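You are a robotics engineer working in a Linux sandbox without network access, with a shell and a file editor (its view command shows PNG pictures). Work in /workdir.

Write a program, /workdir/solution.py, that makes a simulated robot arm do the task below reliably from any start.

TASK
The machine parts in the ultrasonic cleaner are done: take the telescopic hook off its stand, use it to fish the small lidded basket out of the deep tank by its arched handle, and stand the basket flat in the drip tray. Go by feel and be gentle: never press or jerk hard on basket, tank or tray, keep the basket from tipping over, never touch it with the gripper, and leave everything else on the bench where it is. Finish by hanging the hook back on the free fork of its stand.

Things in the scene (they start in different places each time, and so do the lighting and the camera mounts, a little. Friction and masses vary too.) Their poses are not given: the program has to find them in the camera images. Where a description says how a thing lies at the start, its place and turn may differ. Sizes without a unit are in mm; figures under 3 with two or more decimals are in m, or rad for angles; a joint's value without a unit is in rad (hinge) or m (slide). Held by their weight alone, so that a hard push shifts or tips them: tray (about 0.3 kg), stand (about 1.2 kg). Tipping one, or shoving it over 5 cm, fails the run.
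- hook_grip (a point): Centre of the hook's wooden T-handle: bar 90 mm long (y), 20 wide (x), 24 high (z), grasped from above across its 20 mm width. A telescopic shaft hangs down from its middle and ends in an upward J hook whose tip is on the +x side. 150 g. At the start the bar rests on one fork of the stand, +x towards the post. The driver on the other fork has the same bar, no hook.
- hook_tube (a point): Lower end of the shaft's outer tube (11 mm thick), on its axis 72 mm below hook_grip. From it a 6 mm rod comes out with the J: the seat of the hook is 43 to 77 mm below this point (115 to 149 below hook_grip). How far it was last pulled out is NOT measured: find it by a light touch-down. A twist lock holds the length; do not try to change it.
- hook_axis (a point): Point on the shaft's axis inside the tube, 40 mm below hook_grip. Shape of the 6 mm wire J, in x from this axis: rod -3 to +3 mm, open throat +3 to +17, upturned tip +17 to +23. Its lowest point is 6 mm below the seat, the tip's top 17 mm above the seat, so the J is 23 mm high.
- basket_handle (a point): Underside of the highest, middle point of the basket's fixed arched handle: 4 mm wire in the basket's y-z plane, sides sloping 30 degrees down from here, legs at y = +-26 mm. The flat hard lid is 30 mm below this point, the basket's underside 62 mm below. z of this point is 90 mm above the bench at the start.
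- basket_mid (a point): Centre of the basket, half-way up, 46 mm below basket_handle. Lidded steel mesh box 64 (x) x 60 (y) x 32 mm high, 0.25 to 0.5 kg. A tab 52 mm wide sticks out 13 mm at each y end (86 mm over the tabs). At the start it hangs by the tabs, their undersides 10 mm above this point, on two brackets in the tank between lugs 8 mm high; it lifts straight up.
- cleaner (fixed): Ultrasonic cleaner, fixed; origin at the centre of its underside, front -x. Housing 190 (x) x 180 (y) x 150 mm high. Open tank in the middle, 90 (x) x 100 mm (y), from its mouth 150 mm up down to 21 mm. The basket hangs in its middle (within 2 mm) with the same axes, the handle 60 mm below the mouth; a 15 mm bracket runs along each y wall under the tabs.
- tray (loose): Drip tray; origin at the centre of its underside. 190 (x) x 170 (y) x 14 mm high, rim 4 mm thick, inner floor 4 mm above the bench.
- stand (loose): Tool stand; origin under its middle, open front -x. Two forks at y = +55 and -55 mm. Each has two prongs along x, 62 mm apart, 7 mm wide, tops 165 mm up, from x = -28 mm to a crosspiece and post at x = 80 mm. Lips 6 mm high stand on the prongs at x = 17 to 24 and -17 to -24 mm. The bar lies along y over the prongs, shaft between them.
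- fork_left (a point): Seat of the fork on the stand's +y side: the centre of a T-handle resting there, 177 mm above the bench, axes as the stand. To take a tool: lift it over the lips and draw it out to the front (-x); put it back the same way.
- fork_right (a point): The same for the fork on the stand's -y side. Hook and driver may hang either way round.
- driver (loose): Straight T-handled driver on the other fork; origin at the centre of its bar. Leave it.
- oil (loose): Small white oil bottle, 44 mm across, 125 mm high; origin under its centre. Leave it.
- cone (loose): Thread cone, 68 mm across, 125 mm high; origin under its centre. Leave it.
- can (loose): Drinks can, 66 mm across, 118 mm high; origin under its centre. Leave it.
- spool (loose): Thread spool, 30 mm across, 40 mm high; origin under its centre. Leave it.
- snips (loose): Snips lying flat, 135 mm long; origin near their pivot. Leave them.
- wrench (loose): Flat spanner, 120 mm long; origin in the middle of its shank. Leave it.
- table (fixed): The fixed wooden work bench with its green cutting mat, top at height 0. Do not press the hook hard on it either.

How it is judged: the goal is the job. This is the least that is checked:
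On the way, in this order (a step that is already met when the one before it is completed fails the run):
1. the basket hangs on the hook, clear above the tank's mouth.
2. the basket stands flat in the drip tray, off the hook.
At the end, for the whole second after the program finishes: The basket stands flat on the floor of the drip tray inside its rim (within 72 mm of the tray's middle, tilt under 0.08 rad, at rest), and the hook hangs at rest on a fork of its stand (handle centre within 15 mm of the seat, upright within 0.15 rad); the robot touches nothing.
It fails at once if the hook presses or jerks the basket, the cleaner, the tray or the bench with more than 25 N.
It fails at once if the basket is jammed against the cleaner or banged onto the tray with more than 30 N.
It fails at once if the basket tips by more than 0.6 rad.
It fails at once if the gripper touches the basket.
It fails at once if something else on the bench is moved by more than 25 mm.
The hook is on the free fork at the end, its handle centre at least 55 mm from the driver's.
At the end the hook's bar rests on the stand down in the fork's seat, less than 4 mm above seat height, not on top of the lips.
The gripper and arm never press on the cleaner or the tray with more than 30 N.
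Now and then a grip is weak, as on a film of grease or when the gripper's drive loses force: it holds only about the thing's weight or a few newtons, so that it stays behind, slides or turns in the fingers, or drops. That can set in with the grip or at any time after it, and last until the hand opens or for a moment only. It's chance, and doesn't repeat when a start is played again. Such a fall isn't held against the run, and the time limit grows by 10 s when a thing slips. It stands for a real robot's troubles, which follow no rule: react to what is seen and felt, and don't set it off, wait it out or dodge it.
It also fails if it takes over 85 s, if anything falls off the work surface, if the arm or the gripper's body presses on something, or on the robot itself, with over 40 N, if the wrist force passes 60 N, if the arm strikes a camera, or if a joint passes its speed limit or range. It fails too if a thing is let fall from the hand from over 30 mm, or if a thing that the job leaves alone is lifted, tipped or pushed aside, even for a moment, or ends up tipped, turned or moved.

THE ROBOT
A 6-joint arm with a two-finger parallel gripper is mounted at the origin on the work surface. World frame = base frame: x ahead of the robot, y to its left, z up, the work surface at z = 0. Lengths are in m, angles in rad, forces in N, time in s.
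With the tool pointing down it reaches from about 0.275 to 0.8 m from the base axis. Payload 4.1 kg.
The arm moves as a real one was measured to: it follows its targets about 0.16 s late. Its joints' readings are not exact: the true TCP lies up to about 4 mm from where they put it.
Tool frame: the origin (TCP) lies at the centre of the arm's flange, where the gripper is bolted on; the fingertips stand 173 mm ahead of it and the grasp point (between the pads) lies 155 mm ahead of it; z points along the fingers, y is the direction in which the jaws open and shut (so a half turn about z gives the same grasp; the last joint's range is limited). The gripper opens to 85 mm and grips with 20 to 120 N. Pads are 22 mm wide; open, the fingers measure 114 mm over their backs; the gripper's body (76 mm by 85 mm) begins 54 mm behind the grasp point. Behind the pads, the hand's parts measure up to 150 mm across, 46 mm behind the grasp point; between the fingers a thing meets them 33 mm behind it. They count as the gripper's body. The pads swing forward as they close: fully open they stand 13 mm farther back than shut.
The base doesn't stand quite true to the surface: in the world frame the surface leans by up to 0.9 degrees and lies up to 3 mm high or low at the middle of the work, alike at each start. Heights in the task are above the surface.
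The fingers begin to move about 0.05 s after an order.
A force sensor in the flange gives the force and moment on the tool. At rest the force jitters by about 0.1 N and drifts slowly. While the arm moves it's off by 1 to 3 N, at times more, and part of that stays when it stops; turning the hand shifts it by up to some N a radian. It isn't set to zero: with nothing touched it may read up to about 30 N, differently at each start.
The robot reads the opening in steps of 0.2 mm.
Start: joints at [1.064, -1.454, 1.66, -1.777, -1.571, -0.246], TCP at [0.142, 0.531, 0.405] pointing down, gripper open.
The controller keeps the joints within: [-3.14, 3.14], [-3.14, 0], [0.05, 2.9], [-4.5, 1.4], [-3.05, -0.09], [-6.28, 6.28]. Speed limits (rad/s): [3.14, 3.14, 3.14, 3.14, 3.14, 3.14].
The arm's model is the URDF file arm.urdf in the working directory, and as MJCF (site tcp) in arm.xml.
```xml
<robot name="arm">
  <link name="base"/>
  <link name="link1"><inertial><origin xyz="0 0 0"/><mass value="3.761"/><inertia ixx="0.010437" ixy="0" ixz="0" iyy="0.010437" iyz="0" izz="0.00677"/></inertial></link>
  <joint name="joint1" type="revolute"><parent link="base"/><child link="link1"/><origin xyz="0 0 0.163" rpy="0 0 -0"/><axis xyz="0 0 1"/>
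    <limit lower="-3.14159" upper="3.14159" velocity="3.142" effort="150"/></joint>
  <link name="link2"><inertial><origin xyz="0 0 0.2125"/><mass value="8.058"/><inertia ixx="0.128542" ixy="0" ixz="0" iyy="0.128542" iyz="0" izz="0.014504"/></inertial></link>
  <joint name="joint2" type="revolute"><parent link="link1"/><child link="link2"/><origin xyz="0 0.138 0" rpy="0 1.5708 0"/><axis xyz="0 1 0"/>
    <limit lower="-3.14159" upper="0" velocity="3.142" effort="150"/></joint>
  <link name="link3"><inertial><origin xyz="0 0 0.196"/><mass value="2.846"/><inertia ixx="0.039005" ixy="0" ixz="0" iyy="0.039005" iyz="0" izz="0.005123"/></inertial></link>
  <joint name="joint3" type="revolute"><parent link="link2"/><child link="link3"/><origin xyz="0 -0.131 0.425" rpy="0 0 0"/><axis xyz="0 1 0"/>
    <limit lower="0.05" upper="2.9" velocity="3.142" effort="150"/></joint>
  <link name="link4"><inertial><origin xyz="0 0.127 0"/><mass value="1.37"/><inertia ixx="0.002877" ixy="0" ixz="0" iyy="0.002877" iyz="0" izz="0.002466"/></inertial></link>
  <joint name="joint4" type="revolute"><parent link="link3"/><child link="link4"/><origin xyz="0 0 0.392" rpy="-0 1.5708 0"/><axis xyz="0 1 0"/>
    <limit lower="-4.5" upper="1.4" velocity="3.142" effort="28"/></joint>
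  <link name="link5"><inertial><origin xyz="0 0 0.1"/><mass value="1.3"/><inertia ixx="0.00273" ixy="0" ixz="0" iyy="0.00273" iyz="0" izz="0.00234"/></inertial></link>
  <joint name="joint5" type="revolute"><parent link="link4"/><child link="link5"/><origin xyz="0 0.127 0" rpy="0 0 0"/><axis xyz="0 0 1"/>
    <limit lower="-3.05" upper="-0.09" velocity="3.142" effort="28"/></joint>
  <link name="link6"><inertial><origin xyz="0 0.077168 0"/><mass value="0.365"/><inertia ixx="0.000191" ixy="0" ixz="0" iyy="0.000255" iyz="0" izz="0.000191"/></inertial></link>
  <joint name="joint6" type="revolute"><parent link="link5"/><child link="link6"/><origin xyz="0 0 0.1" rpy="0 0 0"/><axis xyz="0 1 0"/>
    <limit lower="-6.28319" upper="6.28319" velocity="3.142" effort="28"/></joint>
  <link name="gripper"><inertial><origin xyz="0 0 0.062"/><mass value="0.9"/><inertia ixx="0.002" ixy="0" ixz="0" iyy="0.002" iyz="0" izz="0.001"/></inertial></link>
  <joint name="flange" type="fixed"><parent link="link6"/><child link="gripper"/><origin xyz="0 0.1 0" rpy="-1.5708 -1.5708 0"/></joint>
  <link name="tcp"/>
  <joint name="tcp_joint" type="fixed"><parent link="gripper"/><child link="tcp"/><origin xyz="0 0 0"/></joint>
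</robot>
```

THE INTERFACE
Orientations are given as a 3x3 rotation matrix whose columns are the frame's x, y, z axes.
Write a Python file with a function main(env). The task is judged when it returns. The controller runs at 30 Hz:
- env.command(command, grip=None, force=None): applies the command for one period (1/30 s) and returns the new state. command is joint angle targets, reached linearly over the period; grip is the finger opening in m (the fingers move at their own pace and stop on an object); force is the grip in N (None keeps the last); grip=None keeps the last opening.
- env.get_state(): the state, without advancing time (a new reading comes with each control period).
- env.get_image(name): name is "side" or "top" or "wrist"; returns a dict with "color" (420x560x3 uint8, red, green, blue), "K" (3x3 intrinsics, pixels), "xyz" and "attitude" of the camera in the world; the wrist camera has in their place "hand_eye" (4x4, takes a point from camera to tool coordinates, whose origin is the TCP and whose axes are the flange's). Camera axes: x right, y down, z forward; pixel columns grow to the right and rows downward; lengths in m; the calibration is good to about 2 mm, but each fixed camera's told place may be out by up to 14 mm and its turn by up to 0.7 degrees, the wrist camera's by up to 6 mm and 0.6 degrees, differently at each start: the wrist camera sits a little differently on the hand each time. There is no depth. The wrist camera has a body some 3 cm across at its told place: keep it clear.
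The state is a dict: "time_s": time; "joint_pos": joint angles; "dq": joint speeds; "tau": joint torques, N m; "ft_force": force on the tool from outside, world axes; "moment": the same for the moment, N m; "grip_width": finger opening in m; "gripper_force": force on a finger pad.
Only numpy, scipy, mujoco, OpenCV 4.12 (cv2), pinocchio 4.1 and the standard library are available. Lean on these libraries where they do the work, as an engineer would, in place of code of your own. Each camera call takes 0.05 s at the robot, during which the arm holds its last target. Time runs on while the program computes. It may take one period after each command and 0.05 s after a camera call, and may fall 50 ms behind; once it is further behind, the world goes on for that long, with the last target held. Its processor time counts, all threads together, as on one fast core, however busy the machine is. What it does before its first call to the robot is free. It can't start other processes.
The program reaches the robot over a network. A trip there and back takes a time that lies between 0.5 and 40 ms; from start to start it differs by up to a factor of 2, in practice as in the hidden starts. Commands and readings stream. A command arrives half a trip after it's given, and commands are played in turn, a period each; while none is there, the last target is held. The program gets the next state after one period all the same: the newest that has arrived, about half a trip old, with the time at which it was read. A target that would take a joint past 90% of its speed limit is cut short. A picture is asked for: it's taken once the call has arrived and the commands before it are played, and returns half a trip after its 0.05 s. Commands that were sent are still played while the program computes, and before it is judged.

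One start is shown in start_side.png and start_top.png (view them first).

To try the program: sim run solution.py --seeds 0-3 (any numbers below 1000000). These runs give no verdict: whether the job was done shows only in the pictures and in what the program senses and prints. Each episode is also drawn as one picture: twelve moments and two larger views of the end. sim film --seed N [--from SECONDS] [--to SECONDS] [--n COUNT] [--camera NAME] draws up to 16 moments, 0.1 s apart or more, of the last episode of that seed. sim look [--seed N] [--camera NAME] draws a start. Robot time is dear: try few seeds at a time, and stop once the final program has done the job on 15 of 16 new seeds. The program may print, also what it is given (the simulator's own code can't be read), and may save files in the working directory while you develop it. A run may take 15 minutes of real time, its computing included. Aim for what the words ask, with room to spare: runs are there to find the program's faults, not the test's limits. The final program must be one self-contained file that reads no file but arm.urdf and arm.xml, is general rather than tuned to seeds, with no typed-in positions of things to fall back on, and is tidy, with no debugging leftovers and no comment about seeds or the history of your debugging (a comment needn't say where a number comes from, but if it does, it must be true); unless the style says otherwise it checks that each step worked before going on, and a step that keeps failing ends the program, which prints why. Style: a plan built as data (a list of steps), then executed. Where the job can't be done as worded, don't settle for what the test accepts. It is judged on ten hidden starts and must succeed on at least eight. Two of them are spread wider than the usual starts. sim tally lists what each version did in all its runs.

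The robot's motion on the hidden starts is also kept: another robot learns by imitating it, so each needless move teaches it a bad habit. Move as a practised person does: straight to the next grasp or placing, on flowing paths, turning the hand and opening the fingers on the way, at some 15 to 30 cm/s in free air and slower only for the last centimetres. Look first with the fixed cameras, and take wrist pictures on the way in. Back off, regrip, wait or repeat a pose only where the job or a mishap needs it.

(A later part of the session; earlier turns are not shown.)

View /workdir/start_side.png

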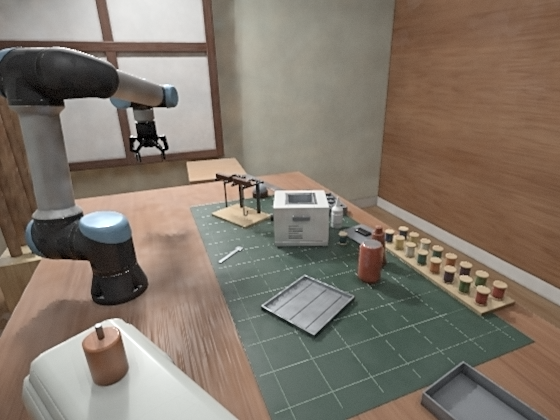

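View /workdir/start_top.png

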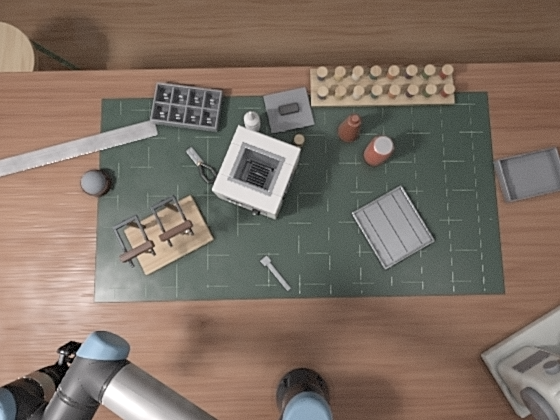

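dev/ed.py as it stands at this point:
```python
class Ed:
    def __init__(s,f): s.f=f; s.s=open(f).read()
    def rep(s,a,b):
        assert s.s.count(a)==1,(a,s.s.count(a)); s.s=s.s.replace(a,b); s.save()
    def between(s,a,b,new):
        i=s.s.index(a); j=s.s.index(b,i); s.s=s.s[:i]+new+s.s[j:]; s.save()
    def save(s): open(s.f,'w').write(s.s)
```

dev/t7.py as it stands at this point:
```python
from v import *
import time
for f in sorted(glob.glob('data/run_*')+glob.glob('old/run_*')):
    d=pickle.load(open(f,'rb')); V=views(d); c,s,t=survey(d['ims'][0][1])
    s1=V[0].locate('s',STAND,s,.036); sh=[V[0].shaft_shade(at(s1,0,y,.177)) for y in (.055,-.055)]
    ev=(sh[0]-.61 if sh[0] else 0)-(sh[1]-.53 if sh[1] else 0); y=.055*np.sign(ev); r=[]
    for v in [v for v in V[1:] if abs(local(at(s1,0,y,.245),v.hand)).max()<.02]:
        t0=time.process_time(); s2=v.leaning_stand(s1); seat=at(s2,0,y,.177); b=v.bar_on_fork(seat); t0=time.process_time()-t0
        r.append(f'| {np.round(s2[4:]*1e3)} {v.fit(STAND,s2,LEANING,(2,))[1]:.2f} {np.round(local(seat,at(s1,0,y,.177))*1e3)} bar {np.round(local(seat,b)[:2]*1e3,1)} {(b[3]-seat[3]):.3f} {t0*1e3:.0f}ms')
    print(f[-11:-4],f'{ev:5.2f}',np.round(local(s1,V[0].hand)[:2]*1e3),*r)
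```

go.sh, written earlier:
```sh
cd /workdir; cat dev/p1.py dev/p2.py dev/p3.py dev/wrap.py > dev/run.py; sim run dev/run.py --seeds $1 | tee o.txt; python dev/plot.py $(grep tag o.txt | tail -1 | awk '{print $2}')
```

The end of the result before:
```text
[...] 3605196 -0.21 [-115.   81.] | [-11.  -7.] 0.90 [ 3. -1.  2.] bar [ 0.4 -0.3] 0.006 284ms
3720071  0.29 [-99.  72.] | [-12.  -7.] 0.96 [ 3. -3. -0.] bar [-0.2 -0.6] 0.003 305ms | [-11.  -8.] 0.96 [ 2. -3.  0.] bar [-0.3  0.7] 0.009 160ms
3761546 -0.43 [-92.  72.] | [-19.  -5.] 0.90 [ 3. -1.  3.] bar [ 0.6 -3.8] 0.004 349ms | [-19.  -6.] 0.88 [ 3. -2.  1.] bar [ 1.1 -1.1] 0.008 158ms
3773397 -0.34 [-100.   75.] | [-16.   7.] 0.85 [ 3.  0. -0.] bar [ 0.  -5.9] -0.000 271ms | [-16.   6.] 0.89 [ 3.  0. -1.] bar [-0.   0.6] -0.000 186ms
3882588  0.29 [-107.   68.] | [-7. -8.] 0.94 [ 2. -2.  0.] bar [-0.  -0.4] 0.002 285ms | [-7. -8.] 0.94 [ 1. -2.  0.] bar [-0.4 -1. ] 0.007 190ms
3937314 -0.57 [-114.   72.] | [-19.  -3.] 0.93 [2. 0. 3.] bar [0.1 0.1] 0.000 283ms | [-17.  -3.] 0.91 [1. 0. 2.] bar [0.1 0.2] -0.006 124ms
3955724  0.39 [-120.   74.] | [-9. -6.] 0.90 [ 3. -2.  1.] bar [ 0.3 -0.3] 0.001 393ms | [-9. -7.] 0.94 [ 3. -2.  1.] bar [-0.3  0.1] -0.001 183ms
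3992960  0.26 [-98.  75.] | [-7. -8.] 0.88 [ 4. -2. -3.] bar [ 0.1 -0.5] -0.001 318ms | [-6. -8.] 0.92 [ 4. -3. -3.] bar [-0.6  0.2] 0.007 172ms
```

```bash
cd /workdir; python - <<'E'
import sys; sys.path.insert(0,'dev'); from ed import Ed
e=Ed('dev/p1.py')
e.between("        guess = at(seat, *shifts","        if score.max() < 0.35",'''        shift = shifts[score.argmax(), 0] / 1000
        spread = (0.004, 0.004, FIXED, 0.1, FIXED, FIXED)
        bar, share = self.fit(BAR, seat, spread, (3, 2))
        if share < 0.6 or norm(shift) > 0.007:
            guesses = [at(seat, *shift, turn=turn) for turn in (-0.12, -0.06, 0, 0.06, 0.12)]
            bar, share = self.fit(BAR, self.search(BAR, guesses, (0.003, 0.005, 0), [0.001] * 3), spread, (3, 2))
''')
E
sed -i '1i import os; os.environ["OPENBLAS_NUM_THREADS"]="1"' dev/t7.py; python dev/t7.py | cut -c1-200
```

```text
3644680 -0.52 [-136.   64.] | [-21.   2.] 0.85 [ 5. -0.  3.] bar [ 0.3 -0. ] 0.010 51ms | [-22.   1.] 0.90 [ 5. -1.  2.] bar [ 1.  -0.2] 0.007 59ms
3669663 -0.29 [-104.   74.] | [-15. -11.] 0.91 [ 5. -4.  1.] bar [-0.2 -0.3] 0.003 58ms
3736974  0.20 [-96.  77.] | [ -5. -12.] 0.89 [ 3. -5.  2.] bar [-0.  -0.7] 0.009 56ms | [ -9. -13.] 0.96 [ 5. -4.  2.] bar [ 1.1 -0.7] -0.001 43ms
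3773960  0.26 [-95.  87.] | [ -8. -10.] 0.93 [ 1. -3.  0.] bar [ 0.1 -0.5] -0.003 36ms | [ -7. -11.] 0.95 [ 1. -3.  0.] bar [-0.5 -0.5] -0.005 37ms
3848516  0.42 [-92.  77.] | [-15.  -2.] 0.89 [ 3. -2.  1.] bar [-0.  -0.4] 0.003 47ms | [-16.  -1.] 0.90 [ 4. -2.  0.] bar [-0.4 -0.4] -0.009 42ms
3919437 -0.30 [-122.   77.] | [-10.   5.] 0.90 [ 3. -1. -1.] bar [ 0.2 -0.1] 0.005 54ms | [-9.  4.] 0.84 [ 2. -1. -1.] bar [-0.4  0. ] -0.001 56ms
3944407 -0.40 [-99.  63.] | [-11.  -7.] 0.87 [ 3. -1.  1.] bar [-0.1 -0.1] -0.003 41ms
3954490  0.23 [-115.   73.] | [-16.   4.] 0.93 [ 4. -2.  0.] bar [ 0.2 -0.2] -0.000 40ms | [-16.   4.] 0.96 [ 3. -2.  0.] bar [-0.2  0. ] -0.006 47ms | [-16.   3.] 0.95 [ 3. -2.  0.] bar [ 0.3 -0.1] -
3960441 -0.34 [-88.  78.] | [-19.   3.] 0.89 [ 3.  0. -0.] bar [ 0.1 -0.2] 0.005 49ms | [-18.   3.] 0.88 [ 2.  1. -0.] bar [ 0.1 -0. ] 0.003 58ms
3995398  0.15 [-81.  79.] | [-11.   3.] 0.95 [ 2. -1.  2.] bar [-0.5 -0.3] 0.001 55ms | [-11.   3.] 0.96 [ 3. -2.  1.] bar [-0.9  0.1] -0.006 61ms
3527147  0.32 [-123.   67.] | [-13.  -5.] 0.95 [ 3. -1.  2.] bar [-0.  -0.5] 0.002 83ms | [-13.  -6.] 0.96 [ 3. -1.  2.] bar [0.3 0.8] -0.006 74ms
3578224 -0.16 [-109.   97.] | [-12.  -9.] 0.91 [ 1. -2. -1.] bar [ 0.7 -0.5] 0.010 52ms | [-12. -10.] 0.89 [ 1. -2. -1.] bar [ 0.4 -0.2] 0.009 57ms
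3605196 -0.21 [-115.   81.] | [-11.  -7.] 0.90 [ 3. -1.  2.] bar [ 0.4 -0.3] 0.006 42ms
3720071  0.29 [-99.  72.] | [-12.  -7.] 0.96 [ 3. -3. -0.] bar [-0.2 -0.6] 0.004 42ms | [-11.  -8.] 0.96 [ 2. -3.  0.] bar [-0.3  0.7] 0.009 42ms
3761546 -0.43 [-92.  72.] | [-19.  -5.] 0.90 [ 3. -1.  3.] bar [ 0.1 -0. ] -0.005 67ms | [-19.  -6.] 0.88 [ 3. -2.  1.] bar [ 0.5 -0.2] -0.008 84ms
3773397 -0.34 [-100.   75.] | [-16.   7.] 0.85 [ 3.  0. -0.] bar [0.  0.6] -0.001 55ms | [-16.   6.] 0.89 [ 3.  0. -1.] bar [-0.   0.6] 0.000 55ms
3882588  0.29 [-107.   68.] | [-7. -8.] 0.94 [ 2. -2.  0.] bar [-0.  -0.4] 0.002 45ms | [-7. -8.] 0.94 [ 1. -2.  0.] bar [-0.5  1.1] 0.007 38ms
3937314 -0.57 [-114.   72.] | [-19.  -3.] 0.93 [2. 0. 3.] bar [0.1 0.1] 0.000 36ms | [-17.  -3.] 0.91 [1. 0. 2.] bar [0.1 0.1] -0.006 35ms
3955724  0.39 [-120.   74.] | [-9. -6.] 0.90 [ 3. -2.  1.] bar [ 0.3 -0.3] 0.001 38ms | [-9. -7.] 0.94 [ 3. -2.  1.] bar [-0.3  0.1] -0.001 39ms
3992960  0.26 [-98.  75.] | [-7. -8.] 0.88 [ 4. -2. -3.] bar [ 0.1 -0.5] -0.001 39ms | [-6. -8.] 0.92 [ 4. -3. -3.] bar [-0.6  0.2] 0.007 38ms
```

```bash
cd /workdir; cat dev/p1.py dev/p2.py dev/p3.py > solution.py; sed -n '/^# -* the arm/,$p' solution.py; awk 'length>118{print FNR": "length}' solution.py
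```

```bash
cd /workdir; t(){ echo "{\"step\":\"$2\",\"after\":$3,\"dur\":$4,\"grip\":$5}" > dev/fault.json; echo "== $*"; bash dev/go.sh $1; cp pics/p.png pics/p$1.png; }
t 16 lift 0.1 99 0.0204; t 21 "go to tank" 0.9 0.05 0.0204;  t 22 unhook 1.3 99 0.02
```

```text
# ---------------------------------------------------------------- the arm

PERIOD = 1 / 30
FAST, CARRY, NEAR, SLOW, FEEL = 0.28, 0.20, 0.10, 0.04, 0.008
TURN_RATE = 1.2
TOUCH, FIRM_TOUCH, KNOCK = 2.0, 6.5, 14.0   # a firm touch is more than the basket's weight
MODEL = pin.buildModelFromUrdf("arm.urdf")


class Arm:
    """Leads the hand along a route of (pose, speed) legs; a moving average rounds corners and speed changes."""

    SMOOTHING = np.convolve(np.ones(11), np.ones(3)) / 33

    def __init__(self, env, watch):
        self.env, self.data, self.tcp = env, MODEL.createData(), MODEL.getFrameId("tcp")
        self.state = env.get_state()
        self.joints = np.array(self.state["joint_pos"])
        self.target = self.lead = self.pose
        self.trail = deque([self.lead] * len(self.SMOOTHING), len(self.SMOOTHING))
        self.legs = deque()
        self.forces = deque([np.array(self.state["ft_force"])] * 12, 12)
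        self.opening = self.squeeze = None
        self.camera = None
        self.watch = watch

    def flange(self, joints):
        pin.framesForwardKinematics(MODEL, self.data, np.asarray(joints))
        return self.data.oMf[self.tcp]

    @property
    def pose(self):
        return pose_of(self.flange(self.state["joint_pos"]).homogeneous @ TCP_TO_HAND)

    def solve(self, pose):
        goal, joints = pin.SE3(matrix(pose) @ inv(TCP_TO_HAND)), self.joints.copy()
        for _ in range(12):
            error = pin.log6(self.flange(joints).actInv(goal)).vector
            if abs(error).max() < 1e-6:
                return joints
            joints += np.linalg.solve(pin.computeFrameJacobian(MODEL, self.data, joints, self.tcp), error)
        raise Failed("the hand's target is out of reach")

    def advance(self):
        """One control period along the route."""
        time = PERIOD
        while self.legs and time > 0:
            pose, speed = self.legs[0]
            way = pose - self.lead
            way[3:] = (way[3:] + np.pi) % (2 * np.pi) - np.pi
            need = max(norm(way[:3]) / speed, abs(way[3:]).max() / TURN_RATE, 1e-9)
            self.lead = self.lead + way * min(time / need, 1)
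            if need <= time:
                self.legs.popleft()
            time -= need
        self.trail.append(self.lead)
        self.target = self.SMOOTHING @ np.array(self.trail)
        self.joints = self.solve(self.target)
        self.state = self.env.command(self.joints, self.opening, self.squeeze)
        self.forces.append(np.array(self.state["ft_force"]))

    def tick(self):
        self.advance()
        if norm(self.jolt()) > KNOCK:
            pose = self.pose
            way = self.target[:3] - pose[:3]
            pose[:3] -= 0.002 * way / max(norm(way), 1e-4)
            self.halt(pose)
            for _ in range(8):
                self.advance()
            self.tare()
            raise Failed("the hand knocked against something")
        self.watch()

    def route(self, *legs):
        self.legs = deque(legs)

    def run(self, until=None):
        """Follow the route until its end is being led into; True if `until` was met first."""
        while self.legs:
            self.tick()
            if until and until():
                return True
        return False

    def finish(self, until=None):
        """Follow the route until the hand is at its end; True if `until` was met first."""
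        if self.run(until):
            return True
        for _ in range(len(self.trail) + 8):
            if norm(self.pose[:3] - self.lead[:3]) < 0.0004 and norm(self.target - self.lead) < 1e-4:
                break
            self.tick()
            if until and until():
                return True
        return False

    def pass_by(self, pose, within=0.012):
        """Follow the route until the hand is within this distance of the pose, or as near as it gets."""
        nearest = np.inf

        def passing():
            nonlocal nearest
            distance = norm(self.pose[:3] - pose[:3])
            nearest = min(nearest, distance)
            return distance < within or nearest < min(distance, 0.04)

        self.finish(passing)

    def halt(self, pose):
        """Drop the route and stay at the pose, which is close by."""
        self.legs.clear()
        self.target = self.lead = pose
        self.trail.extend([pose] * len(self.trail))

    def wait(self, periods):
        for _ in range(periods):
            self.tick()

    def lift_force(self, periods):
        return np.mean([force[2] for force in self.forces][-periods:])

    def jolt(self):
        """How far the newest force reading has left those before it, which takes out the sensor's drift."""
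        return self.forces[-1] - np.median(list(self.forces)[:-2], axis=0)

    def tare(self):
        self.forces.extend([self.forces[-1]] * len(self.forces))

    def look(self):
        """A wrist picture, placed by the joint readings from before and after it."""
        before = self.state
        picture = self.env.get_image("wrist")
        self.state = after = self.env.get_state()
        late = min(0.05 / max(after["time_s"] - before["time_s"], 1e-3), 1)
        joints = late * np.array(before["joint_pos"]) + (1 - late) * np.array(after["joint_pos"])
        hand = self.flange(joints).homogeneous @ TCP_TO_HAND
        return View(picture, hand @ self.camera, pose_of(hand), finger_boxes(after["grip_width"]))


# ---------------------------------------------------------------- the job

SEAT_HEIGHT = 0.177
LID_IN_TANK, TRAY_FLOOR, BASKET_HEIGHT = 0.060, 0.004, 0.032
SHORTEST, LONGEST = 0.121, 0.155   # how far the J's lowest point may be below the handle's centre
SLACK = 0.024                      # the hook's travel between touching the lid and carrying the basket
SKIM = 0.0025                      # the J's height over the lid while it passes under the handle
BESIDE, UNDER = -0.0335, -0.010    # the shaft's x from the basket's handle: J beside it, J's seat under it
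TRAVEL_HEIGHT = 0.360              # of the hand, with the longest hook clear of everything on the bench
MOST_SAG = 0.028                   # how far the bar can slide down the pads and still be held
JAW_GAP, SQUEEZE, HARD_SQUEEZE = 0.048, 70, 120


def crossing(start, end, rise, fall):
    """Poses from `rise` below the start to `fall` below the end, with both corners cut."""
    way = end - start
    way[3] = (way[3] + np.pi) % (2 * np.pi) - np.pi
    length = max(norm(way[:2]), 1e-6)
    poses = [at(start, z=-rise), start + way * min(rise / length, 0.4)]
    middle = start + way / 2
    if norm(middle[:2]) < 0.33:
        middle[:2] *= 0.33 / norm(middle[:2])
        poses.append(middle)
    return poses + [end - way * min(fall / length, 0.4), at(end, z=-fall)]


class Job:
    """The steps' actions and what they have learnt. `site` is the frame under the basket, in the tank or
    in the tray; `touch` is the hand's height in it at which the J touches the basket's lid, and `deepest`
    the height below which the hand must not go."""

    def __init__(self, env):
        self.env, self.arm = env, Arm(env, self.watch)
        self.cleaner = self.stand = self.tray = self.fork = self.seat = self.site = None
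        self.touch = self.deepest = self.weight = self.bar_shift = None
        self.holding = False
        self.suspect = False   # the grip has been weak since the fingers last closed
        self.sag = 0.0         # how far the hook may have slid since it was taken from the stand
        self.regrips = 0

    # ------------------------------------------------------------ sensing

    def watch(self):
        """Runs every control period."""
        arm = self.arm
        if self.holding and arm.state["grip_width"] < 0.012:
            self.holding = False
            raise Dropped("the hook fell out of the fingers")
        if self.holding and arm.state["gripper_force"] < SQUEEZE / 2:
            self.distrust_grip()

    def distrust_grip(self):
        self.suspect, self.sag, self.arm.squeeze = True, MOST_SAG, HARD_SQUEEZE

    def look_holding(self):
        """A wrist picture, which also tells whether the bar has moved in the fingers."""
        view = self.arm.look()
        shift, score = view.bar_in_hand()
        if abs(shift - self.bar_shift).max() > 0.0075 or score < 0.7:
            self.distrust_grip()
        view.covers += HELD_BAR
        return view

    def check_grip(self):
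        if self.suspect:
            raise Slipped("the grip on the hook is weak")

    def place(self, frame):
        return local(frame, self.arm.pose)

    def height(self):
        """Of the J over the lid."""
        return self.place(self.site)[2] - self.touch

    def over_lid(self, x, height):
        return at(self.site, x, 0, self.touch + height)

    def feel_down(self, lowest, ease, threshold=TOUCH):
        """Follow the route and then sink slowly to `lowest`. On meeting something, ease off upwards and
        return the pose of the touch."""
        arm = self.arm
        arm.legs.append((lowest, FEEL))
        while arm.finish(lambda: arm.jolt()[2] > threshold and norm(arm.target[:3] - arm.pose[:3]) < 0.006):
            contact, free = arm.pose, arm.forces[-1][2] - arm.jolt()[2]
            arm.halt(at(contact, z=ease))
            arm.tare()
            arm.wait(2)
            if arm.lift_force(3) - free > threshold:
                return contact
            arm.route((lowest, FEEL))
        return None

    def close(self):
        arm = self.arm
        arm.opening, arm.squeeze = 0.0, SQUEEZE
        for _ in range(15):
            arm.tick()
            if arm.state["gripper_force"] > 0.8 * SQUEEZE:
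                break
        arm.wait(2)
        if not 0.014 < arm.state["grip_width"] < 0.025:
            raise Dropped("the fingers did not close on the hook's bar")
        self.holding, self.suspect = True, False

    def find_bar(self):
        """The hook's bar on its fork, seen from above. Also updates the stand."""
        view = self.arm.look()
        self.stand = view.leaning_stand(self.stand)
        self.seat = at(self.stand, 0, self.fork, SEAT_HEIGHT)
        return view.bar_on_fork(self.seat)

    # ------------------------------------------------------------ actions

    def find_things(self):
        self.cleaner, self.stand, self.tray = survey(self.env.get_image("top"))
        self.arm.camera = calibrate_wrist(self.env.get_image("wrist"), self.arm.state["grip_width"])

    def choose_fork(self):
        arm = self.arm
        viewpoint = at(self.stand, -0.09, 0.07, 0.28)
        way = viewpoint - arm.lead
        arm.route((viewpoint - way * min(0.03 / max(norm(way[:3]), 1e-6), 0.5), FAST), (viewpoint, 0.15),
                  (at(self.stand, -0.03, 0.02, 0.27), 0.13))
        arm.pass_by(viewpoint, 0.008)
        view = arm.look()
        self.stand = view.locate("stand", STAND, self.stand, 0.036)
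        left, right = (view.shaft_shade(at(self.stand, 0, y / 1000, SEAT_HEIGHT)) for y in FORKS)
        # The nearer rod is seen more steeply and mirrors more of the board.
        hook_is_left = (0 if left is None else left - 0.61) - (0 if right is None else right - 0.53)
        if abs(hook_is_left) < 0.06:
            raise Failed("hook and driver cannot be told apart")
        self.fork = FORKS[0 if hook_is_left > 0 else 1] / 1000
        self.seat = at(self.stand, 0, self.fork, SEAT_HEIGHT)

    def grasp(self):
        arm = self.arm
        self.holding, arm.opening = False, JAW_GAP
        above = at(self.stand, 0, self.fork, 0.25)
        arm.route((above, CARRY), (at(above, z=-0.04), NEAR))
        arm.pass_by(above)
        bar = self.find_bar()
        arm.route((at(bar, z=0.03), NEAR), (at(bar, z=0.008), NEAR), (bar, SLOW))
        arm.finish(lambda: norm(self.place(bar)) < 0.001)
        self.close()
        self.sag, self.bar_shift = 0.0, np.zeros(2)

    def lift(self):
        arm = self.arm
        start = arm.lead
        arm.route((at(start, z=0.022), 0.06))
        if not arm.finish(lambda: self.suspect or self.place(start)[2] > 0.012):
            raise Failed("the hand did not rise")
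        if not self.suspect:
            self.look_holding()
        self.check_grip()

    def draw_out(self):
        arm = self.arm
        arm.route((at(self.seat, -0.05, 0, 0.027), 0.14), (at(self.seat, -0.055, 0, TRAVEL_HEIGHT - SEAT_HEIGHT), FAST))
        arm.finish(lambda: self.suspect or self.place(self.seat)[0] < -0.018)
        self.check_grip()

    def go_to_tank(self):
        arm = self.arm
        self.cleaner = at(self.cleaner, turn=np.pi * round((arm.lead[3] - self.cleaner[3]) / np.pi))
        above = at(self.cleaner, BESIDE, 0, TRAVEL_HEIGHT - 0.012 + self.sag)
        arm.legs.extend([(above, FAST), (at(above, z=-0.025), 0.10)])
        arm.pass_by(above, 0.025)
        rough = np.r_[self.cleaner[:2], self.stand[2], self.cleaner[3:]]
        self.cleaner = self.look_holding().locate("cleaner", CLEANER, rough, 0.036)
        self.tray[:3] = *(self.tray + self.cleaner - rough)[:2], self.cleaner[2]

    def find_lid(self):
        arm = self.arm
        self.site, self.deepest = self.cleaner, LID_IN_TANK + SHORTEST - 0.005

        def beside(z):
            return at(self.site, BESIDE, 0, z + self.sag)

        highest = LID_IN_TANK + LONGEST + 0.006
        arm.route((beside(0.318), 0.16), (beside(highest + 0.02), 0.16), (beside(highest), 0.06))
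        arm.pass_by(beside(highest + 0.06))
        view = self.look_holding()
        self.site = self.cleaner = view.locate("cleaner", CLEANER, self.cleaner, 0.012, least=0.68)
        basket, share = view.basket(at(self.cleaner, z=LID_IN_TANK - BASKET_HEIGHT), 0.004)
        if share > 0.6:
            self.site = at(self.cleaner, *np.clip(local(self.cleaner, basket)[:2], -0.003, 0.003))
        arm.route((beside(highest), 0.06))
        contact = self.feel_down(at(self.site, BESIDE, 0, self.deepest), SKIM)
        self.touch = local(self.site, arm.lead if contact is None else contact)[2]
        self.look_holding()
        self.check_grip()
        if contact is None:
            raise Failed("the hook met no lid in the tank")

    def hook_handle(self):
        arm = self.arm
        arm.route((self.over_lid(self.place(self.site)[0], SKIM), SLOW), (self.over_lid(UNDER, SKIM), SLOW))
        arm.finish(lambda: norm(arm.jolt()[:2]) > 4 or self.place(self.site)[0] > UNDER - 0.006)
        if norm(arm.jolt()[:2]) > 4:
            raise Failed("the hook's tip did not pass under the handle")
        self.check_grip()

    def take_weight(self):
        arm = self.arm
        arm.route((self.over_lid(UNDER, SLACK + 0.028), 0.05))
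        arm.finish(lambda: self.suspect or self.height() > SLACK - 0.007)
        empty = arm.lift_force(8)
        arm.finish(lambda: self.suspect or self.height() > SLACK + 0.011)
        self.check_grip()
        self.weight = empty - arm.lift_force(4)
        self.look_holding()
        self.check_grip()
        if self.weight < 1.2:
            raise Failed("the basket's weight did not come onto the hook")

    def carry(self):
        arm = self.arm
        top = self.over_lid(UNDER, 0.18)
        self.site = np.r_[self.tray[:3], self.site[3:]]
        self.touch += TRAY_FLOOR + BASKET_HEIGHT - LID_IN_TANK
        self.deepest = self.touch - 0.010
        over = at(self.site, UNDER, 0, local(self.cleaner, top)[2])
        arm.route((top, 0.15), *[(pose, CARRY) for pose in crossing(top, over, 0, 0.06)[2:]],
                  (self.over_lid(UNDER, SLACK + 0.05), CARRY))
        arm.pass_by(at(over, z=-0.06))

    def find_tray(self):
        self.tray = self.look_holding().locate("tray", TRAY, self.tray, 0.024)
        self.site = np.r_[self.tray[:3], self.site[3:]]

    def set_down(self):
        arm = self.arm
        self.check_grip()
        arm.route((self.over_lid(UNDER, SLACK + 0.018), 0.15), (self.over_lid(UNDER, 0.010), 0.03))
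        arm.finish(lambda: self.suspect or self.height() < SLACK + 0.009)
        loaded = arm.lift_force(6)
        landed = arm.finish(lambda: self.suspect or arm.lift_force(2) - loaded > 0.6 * self.weight)
        self.check_grip()
        landed = landed and abs(self.height() - SLACK) < 0.007
        if landed:
            self.touch += self.height() - SLACK + 0.001
            arm.route((self.over_lid(UNDER, SKIM + 0.003), 0.025))
            arm.finish(lambda: self.height() < 0.016)
        contact = self.feel_down(self.over_lid(UNDER, SKIM if landed else -0.010), SKIM)
        if contact is not None:
            self.touch = local(self.site, contact)[2]
        self.check_grip()
        if contact is None and not landed:
            raise Failed("the basket did not land in the tray")

    def unhook(self):
        arm = self.arm
        clear = BESIDE - 0.003
        arm.route((self.over_lid(self.place(self.site)[0], SKIM), SLOW), (self.over_lid(clear, SKIM), SLOW))
        arm.finish(lambda: self.place(self.site)[0] < clear + 0.008)
        self.check_grip()
        arm.route((self.over_lid(clear, 0.032), 0.07))
        arm.finish(lambda: self.suspect or self.height() > 0.013)
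        self.check_grip()
        view = self.look_holding()
        self.check_grip()
        basket, share = view.basket(at(self.site, z=TRAY_FLOOR), 0.03)
        if share < 0.5:
            raise Failed("the basket is not seen standing in the tray")
        shift = local(self.site, basket)[:2]
        self.site = at(self.site, *shift)
        if shift[0] < -0.012:
            raise Failed("the basket came along with the hook")
        if norm(local(self.tray, basket)[:2]) > 0.04:
            raise Failed("the basket is too near the tray's rim")

    def go_to_stand(self):
        arm = self.arm
        here = self.place(self.site)
        top = at(self.site, here[0], here[1], TRAVEL_HEIGHT + self.sag)
        over = at(self.seat, -0.055, 0, TRAVEL_HEIGHT - SEAT_HEIGHT + self.sag)
        arm.route(*[(pose, FAST) for pose in crossing(top, over, 0.06, 0)],
                  (at(self.seat, -0.052, 0, 0.03 + MOST_SAG), 0.22))
        arm.pass_by(at(over, z=-0.05))

    def find_fork(self):
        stand = self.look_holding().locate("stand", STAND, self.stand, 0.012)
        if norm(local(self.seat, at(stand, 0, self.fork, SEAT_HEIGHT))[:2]) > 0.004:
            self.stand = np.r_[stand[:2], self.stand[2], stand[3], self.stand[4:]]
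            self.seat = at(self.stand, 0, self.fork, SEAT_HEIGHT)

    def enter_fork(self):
        self.arm.route((at(self.seat, -0.05, 0, 0.024 + self.sag), 0.22), (at(self.seat, z=0.017 + self.sag), 0.12))
        self.arm.run()

    def seat_hook(self):
        arm = self.arm
        height = local(self.seat, arm.lead)[2]
        arm.route((at(self.seat, z=height), SLOW), (at(self.seat, z=min(height, 0.0025 + self.sag)), 0.03))
        press = 0.003 + max(self.bar_shift[1], 0) if self.sag else 0.0003
        self.feel_down(at(self.seat, z=-press), 0.0003)

    def let_go(self):
        arm = self.arm
        self.holding, arm.opening = False, JAW_GAP
        arm.wait(5)
        arm.route((at(arm.lead, z=0.03), CARRY), (at(self.seat, z=0.075), CARRY))
        arm.finish()

    def check_hook(self):
        if abs(local(self.seat, self.find_bar())).max() > 0.008:
            raise Failed("the hook is not down in the fork's seat")

    # ------------------------------------------------------------ repairs

    def stop(self):
        self.arm.halt(self.arm.target)

    def settle(self):
        self.arm.finish()

    def stand_on_lid(self):
        """Lower the J onto the lid; a hook that has slid down in a weak grip is pushed back up."""
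        arm = self.arm
        x, y, _ = local(self.site, arm.lead)
        arm.route((at(self.site, x, y, self.touch + min(self.height(), self.sag + 0.006)), 0.05))
        self.feel_down(at(self.site, x, y, max(self.touch - 0.005, self.deepest)), 0.0, FIRM_TOUCH)
        arm.wait(3)
        self.touch = self.place(self.site)[2]

    def regrip(self):
        """Open and close the fingers before the standing hook can topple."""
        arm = self.arm
        self.regrips += 1
        self.holding, arm.opening = False, min(0.021 + 0.006 * self.regrips, JAW_GAP)
        arm.wait(2 + self.regrips)
        self.close()
        self.touch = self.place(self.site)[2]
        self.bar_shift = arm.look().bar_in_hand()[0]
        self.sag = np.clip(0.008 - 2 * self.bar_shift[1], 0.008, MOST_SAG)
        arm.tick()
        self.check_grip()

    def back_out(self):
        """Lower the hook until the basket is off it, slide it out and raise it for a new look."""
        arm = self.arm
        x = self.place(self.site)[0]
        arm.route((self.over_lid(x, min(self.height(), SKIM + 0.006)), SLOW))
        self.feel_down(self.over_lid(x, SKIM), SKIM, FIRM_TOUCH)
        arm.route((at(arm.lead, BESIDE - x), SLOW))
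        arm.finish()
        arm.route((at(self.site, BESIDE, 0, 0.32), CARRY))
        arm.run()


# ---------------------------------------------------------------- the plan

# `remedies` maps a kind of failure to the repairs to make, followed by the step of the plan to go on from.
Step = namedtuple("Step", "name action remedies")
TRIES = 3

RETAKE = {Dropped: ["stop", "let go", "grasp"], Failed: ["stop", "seat hook", "let go", "grasp"]}
REHOOK = {Dropped: None, Slipped: ["stop", "stand on lid", "regrip", "hook handle"],
          Failed: ["stop", "back out", "find lid"]}
REPLACE = {Dropped: None, Slipped: ["stop", "stand on lid", "regrip", "unhook"],
           Failed: ["stop", "stand on lid", "unhook"]}
REHANG = {Dropped: ["stop", "let go"], Failed: ["stop", "go to stand"]}

PLAN = [
    Step("find things", Job.find_things, {Failed: ["find things"]}),
    Step("choose fork", Job.choose_fork, {Failed: ["choose fork"]}),
    Step("grasp", Job.grasp, {Failed: ["stop", "let go", "grasp"]}),
    Step("lift", Job.lift, RETAKE),
    Step("draw out", Job.draw_out, RETAKE),
    Step("go to tank", Job.go_to_tank, {Dropped: None, Failed: ["go to tank"]}),
    Step("find lid", Job.find_lid, {**REHOOK, Slipped: ["regrip", "hook handle"], Failed: ["find lid"]}),
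    Step("hook handle", Job.hook_handle, REHOOK),
    Step("take weight", Job.take_weight, REHOOK),
    Step("carry", Job.carry, {}),
    Step("find tray", Job.find_tray, {Dropped: None, Failed: ["settle", "find tray"]}),
    Step("set down", Job.set_down, REPLACE),
    Step("unhook", Job.unhook, REPLACE),
    Step("go to stand", Job.go_to_stand, {}),
    Step("find fork", Job.find_fork, {Dropped: None, Failed: ["settle", "find fork"]}),
    Step("enter fork", Job.enter_fork, REHANG),
    Step("seat hook", Job.seat_hook, REHANG),
    Step("let go", Job.let_go, {}),
    Step("check hook", Job.check_hook, {Failed: ["grasp", "lift", "seat hook"]}),
]
REPAIRS = [
    Step("stop", Job.stop, {}),
    Step("settle", Job.settle, {}),
    Step("stand on lid", Job.stand_on_lid, {}),
    Step("regrip", Job.regrip, {}),
    Step("back out", Job.back_out, {}),
]


def main(env):
    job, steps = Job(env), {step.name: step for step in PLAN + REPAIRS}
    failures = Counter()
    todo = deque((step, step) for step in PLAN)
    while todo:
        step, answerable = todo.popleft()
        try:
            step.action(job)
        except Failed as failure:
            print(f"{step.name}: {failure}")
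            failures[answerable.name] += 1
            remedy = answerable.remedies.get(type(failure), answerable.remedies.get(Failed))
            if remedy is None or failures[answerable.name] > TRIES:
                print(f"Giving up at the step '{answerable.name}'.")
                return
            todo = deque([(steps[name], answerable) for name in remedy[:-1]]
                         + [(later, later) for later in PLAN[PLAN.index(steps[remedy[-1]]):]])
    print("The basket stands in the tray and the hook is back on its fork.")
264: 121
393: 122
696: 120
```

```text
== 16 lift 0.1 99 0.0204
seed 16: ran (33.53 s, 0.14 s of it while the program computed)
  peaks : {'wrist_N': 7.46, 'joint_speed': 0.52}
    lift: the grip on the hook is weak
    The basket stands in the tray and the hook is back on its fork.
    91 63 89 78 97 100 72 s0.53 s0.73 88 87 87 90 h(0,-2,1.4) h(0,-2,1.4) 91 h(0,-2,1.3) 90 69 b(1.2,-3.1) h(1,1,1.3) h(0,-2,1.3) h(0,-2,1.4) 100 h(0,-2,1.3) 92 b(-0.7,1.2) h(0,-2,1.5) 93 87 93
    tag 3669663
1 run
== 21 go to tank 0.9 0.05 0.0204
seed 21: ran (31.07 s, 0.07 s of it while the program computed)
  peaks : {'wrist_N': 7.6, 'joint_speed': 0.24}
    choose fork: hook and driver cannot be told apart
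    find lid: the grip on the hook is weak
    The basket stands in the tray and the hook is back on its fork.
    87 62 90 73 99 95 96 s0.38 s0.34 91 s0.00 s0.36 95 94 h(0,0,1.4) h(0,-15,1.4) 80 h(0,-16,1.3) 87 80 b(1.8,-3.3) h(0,-14,1.3) h(0,-18,1.3) h(0,-19,1.3) h(-1,-21,1.3) 99 h(0,-18,1.4) 85 b(-1.4,0.1) h(0,-18,1.4) 93 96 94
    WEAK [ 6.62 13.7 ] 0.4 go to tank
    tag 3935752
1 run
== 22 unhook 1.3 99 0.02
seed 22: ran (34.63 s, 0.23 s of it while the program computed)
  peaks : {'wrist_N': 7.73, 'joint_speed': 0.38}
    unhook: the grip on the hook is weak
    The basket stands in the tray and the hook is back on its fork.
    95 61 88 75 100 97 96 s0.49 s0.81 85 85 h(-1,0,1.2) h(0,-1,1.3) 97 h(0,-1,1.4) 97 77 b(0.6,1.2) h(0,0,1.3) h(0,-1,1.3) h(-1,-1,1.3) 100 h(-2,4,1.3) h(-1,4,1.4) 88 b(-0.9,0.1) h(-1,5,1.1) 82 86 79
    tag 3612548
1 run
```

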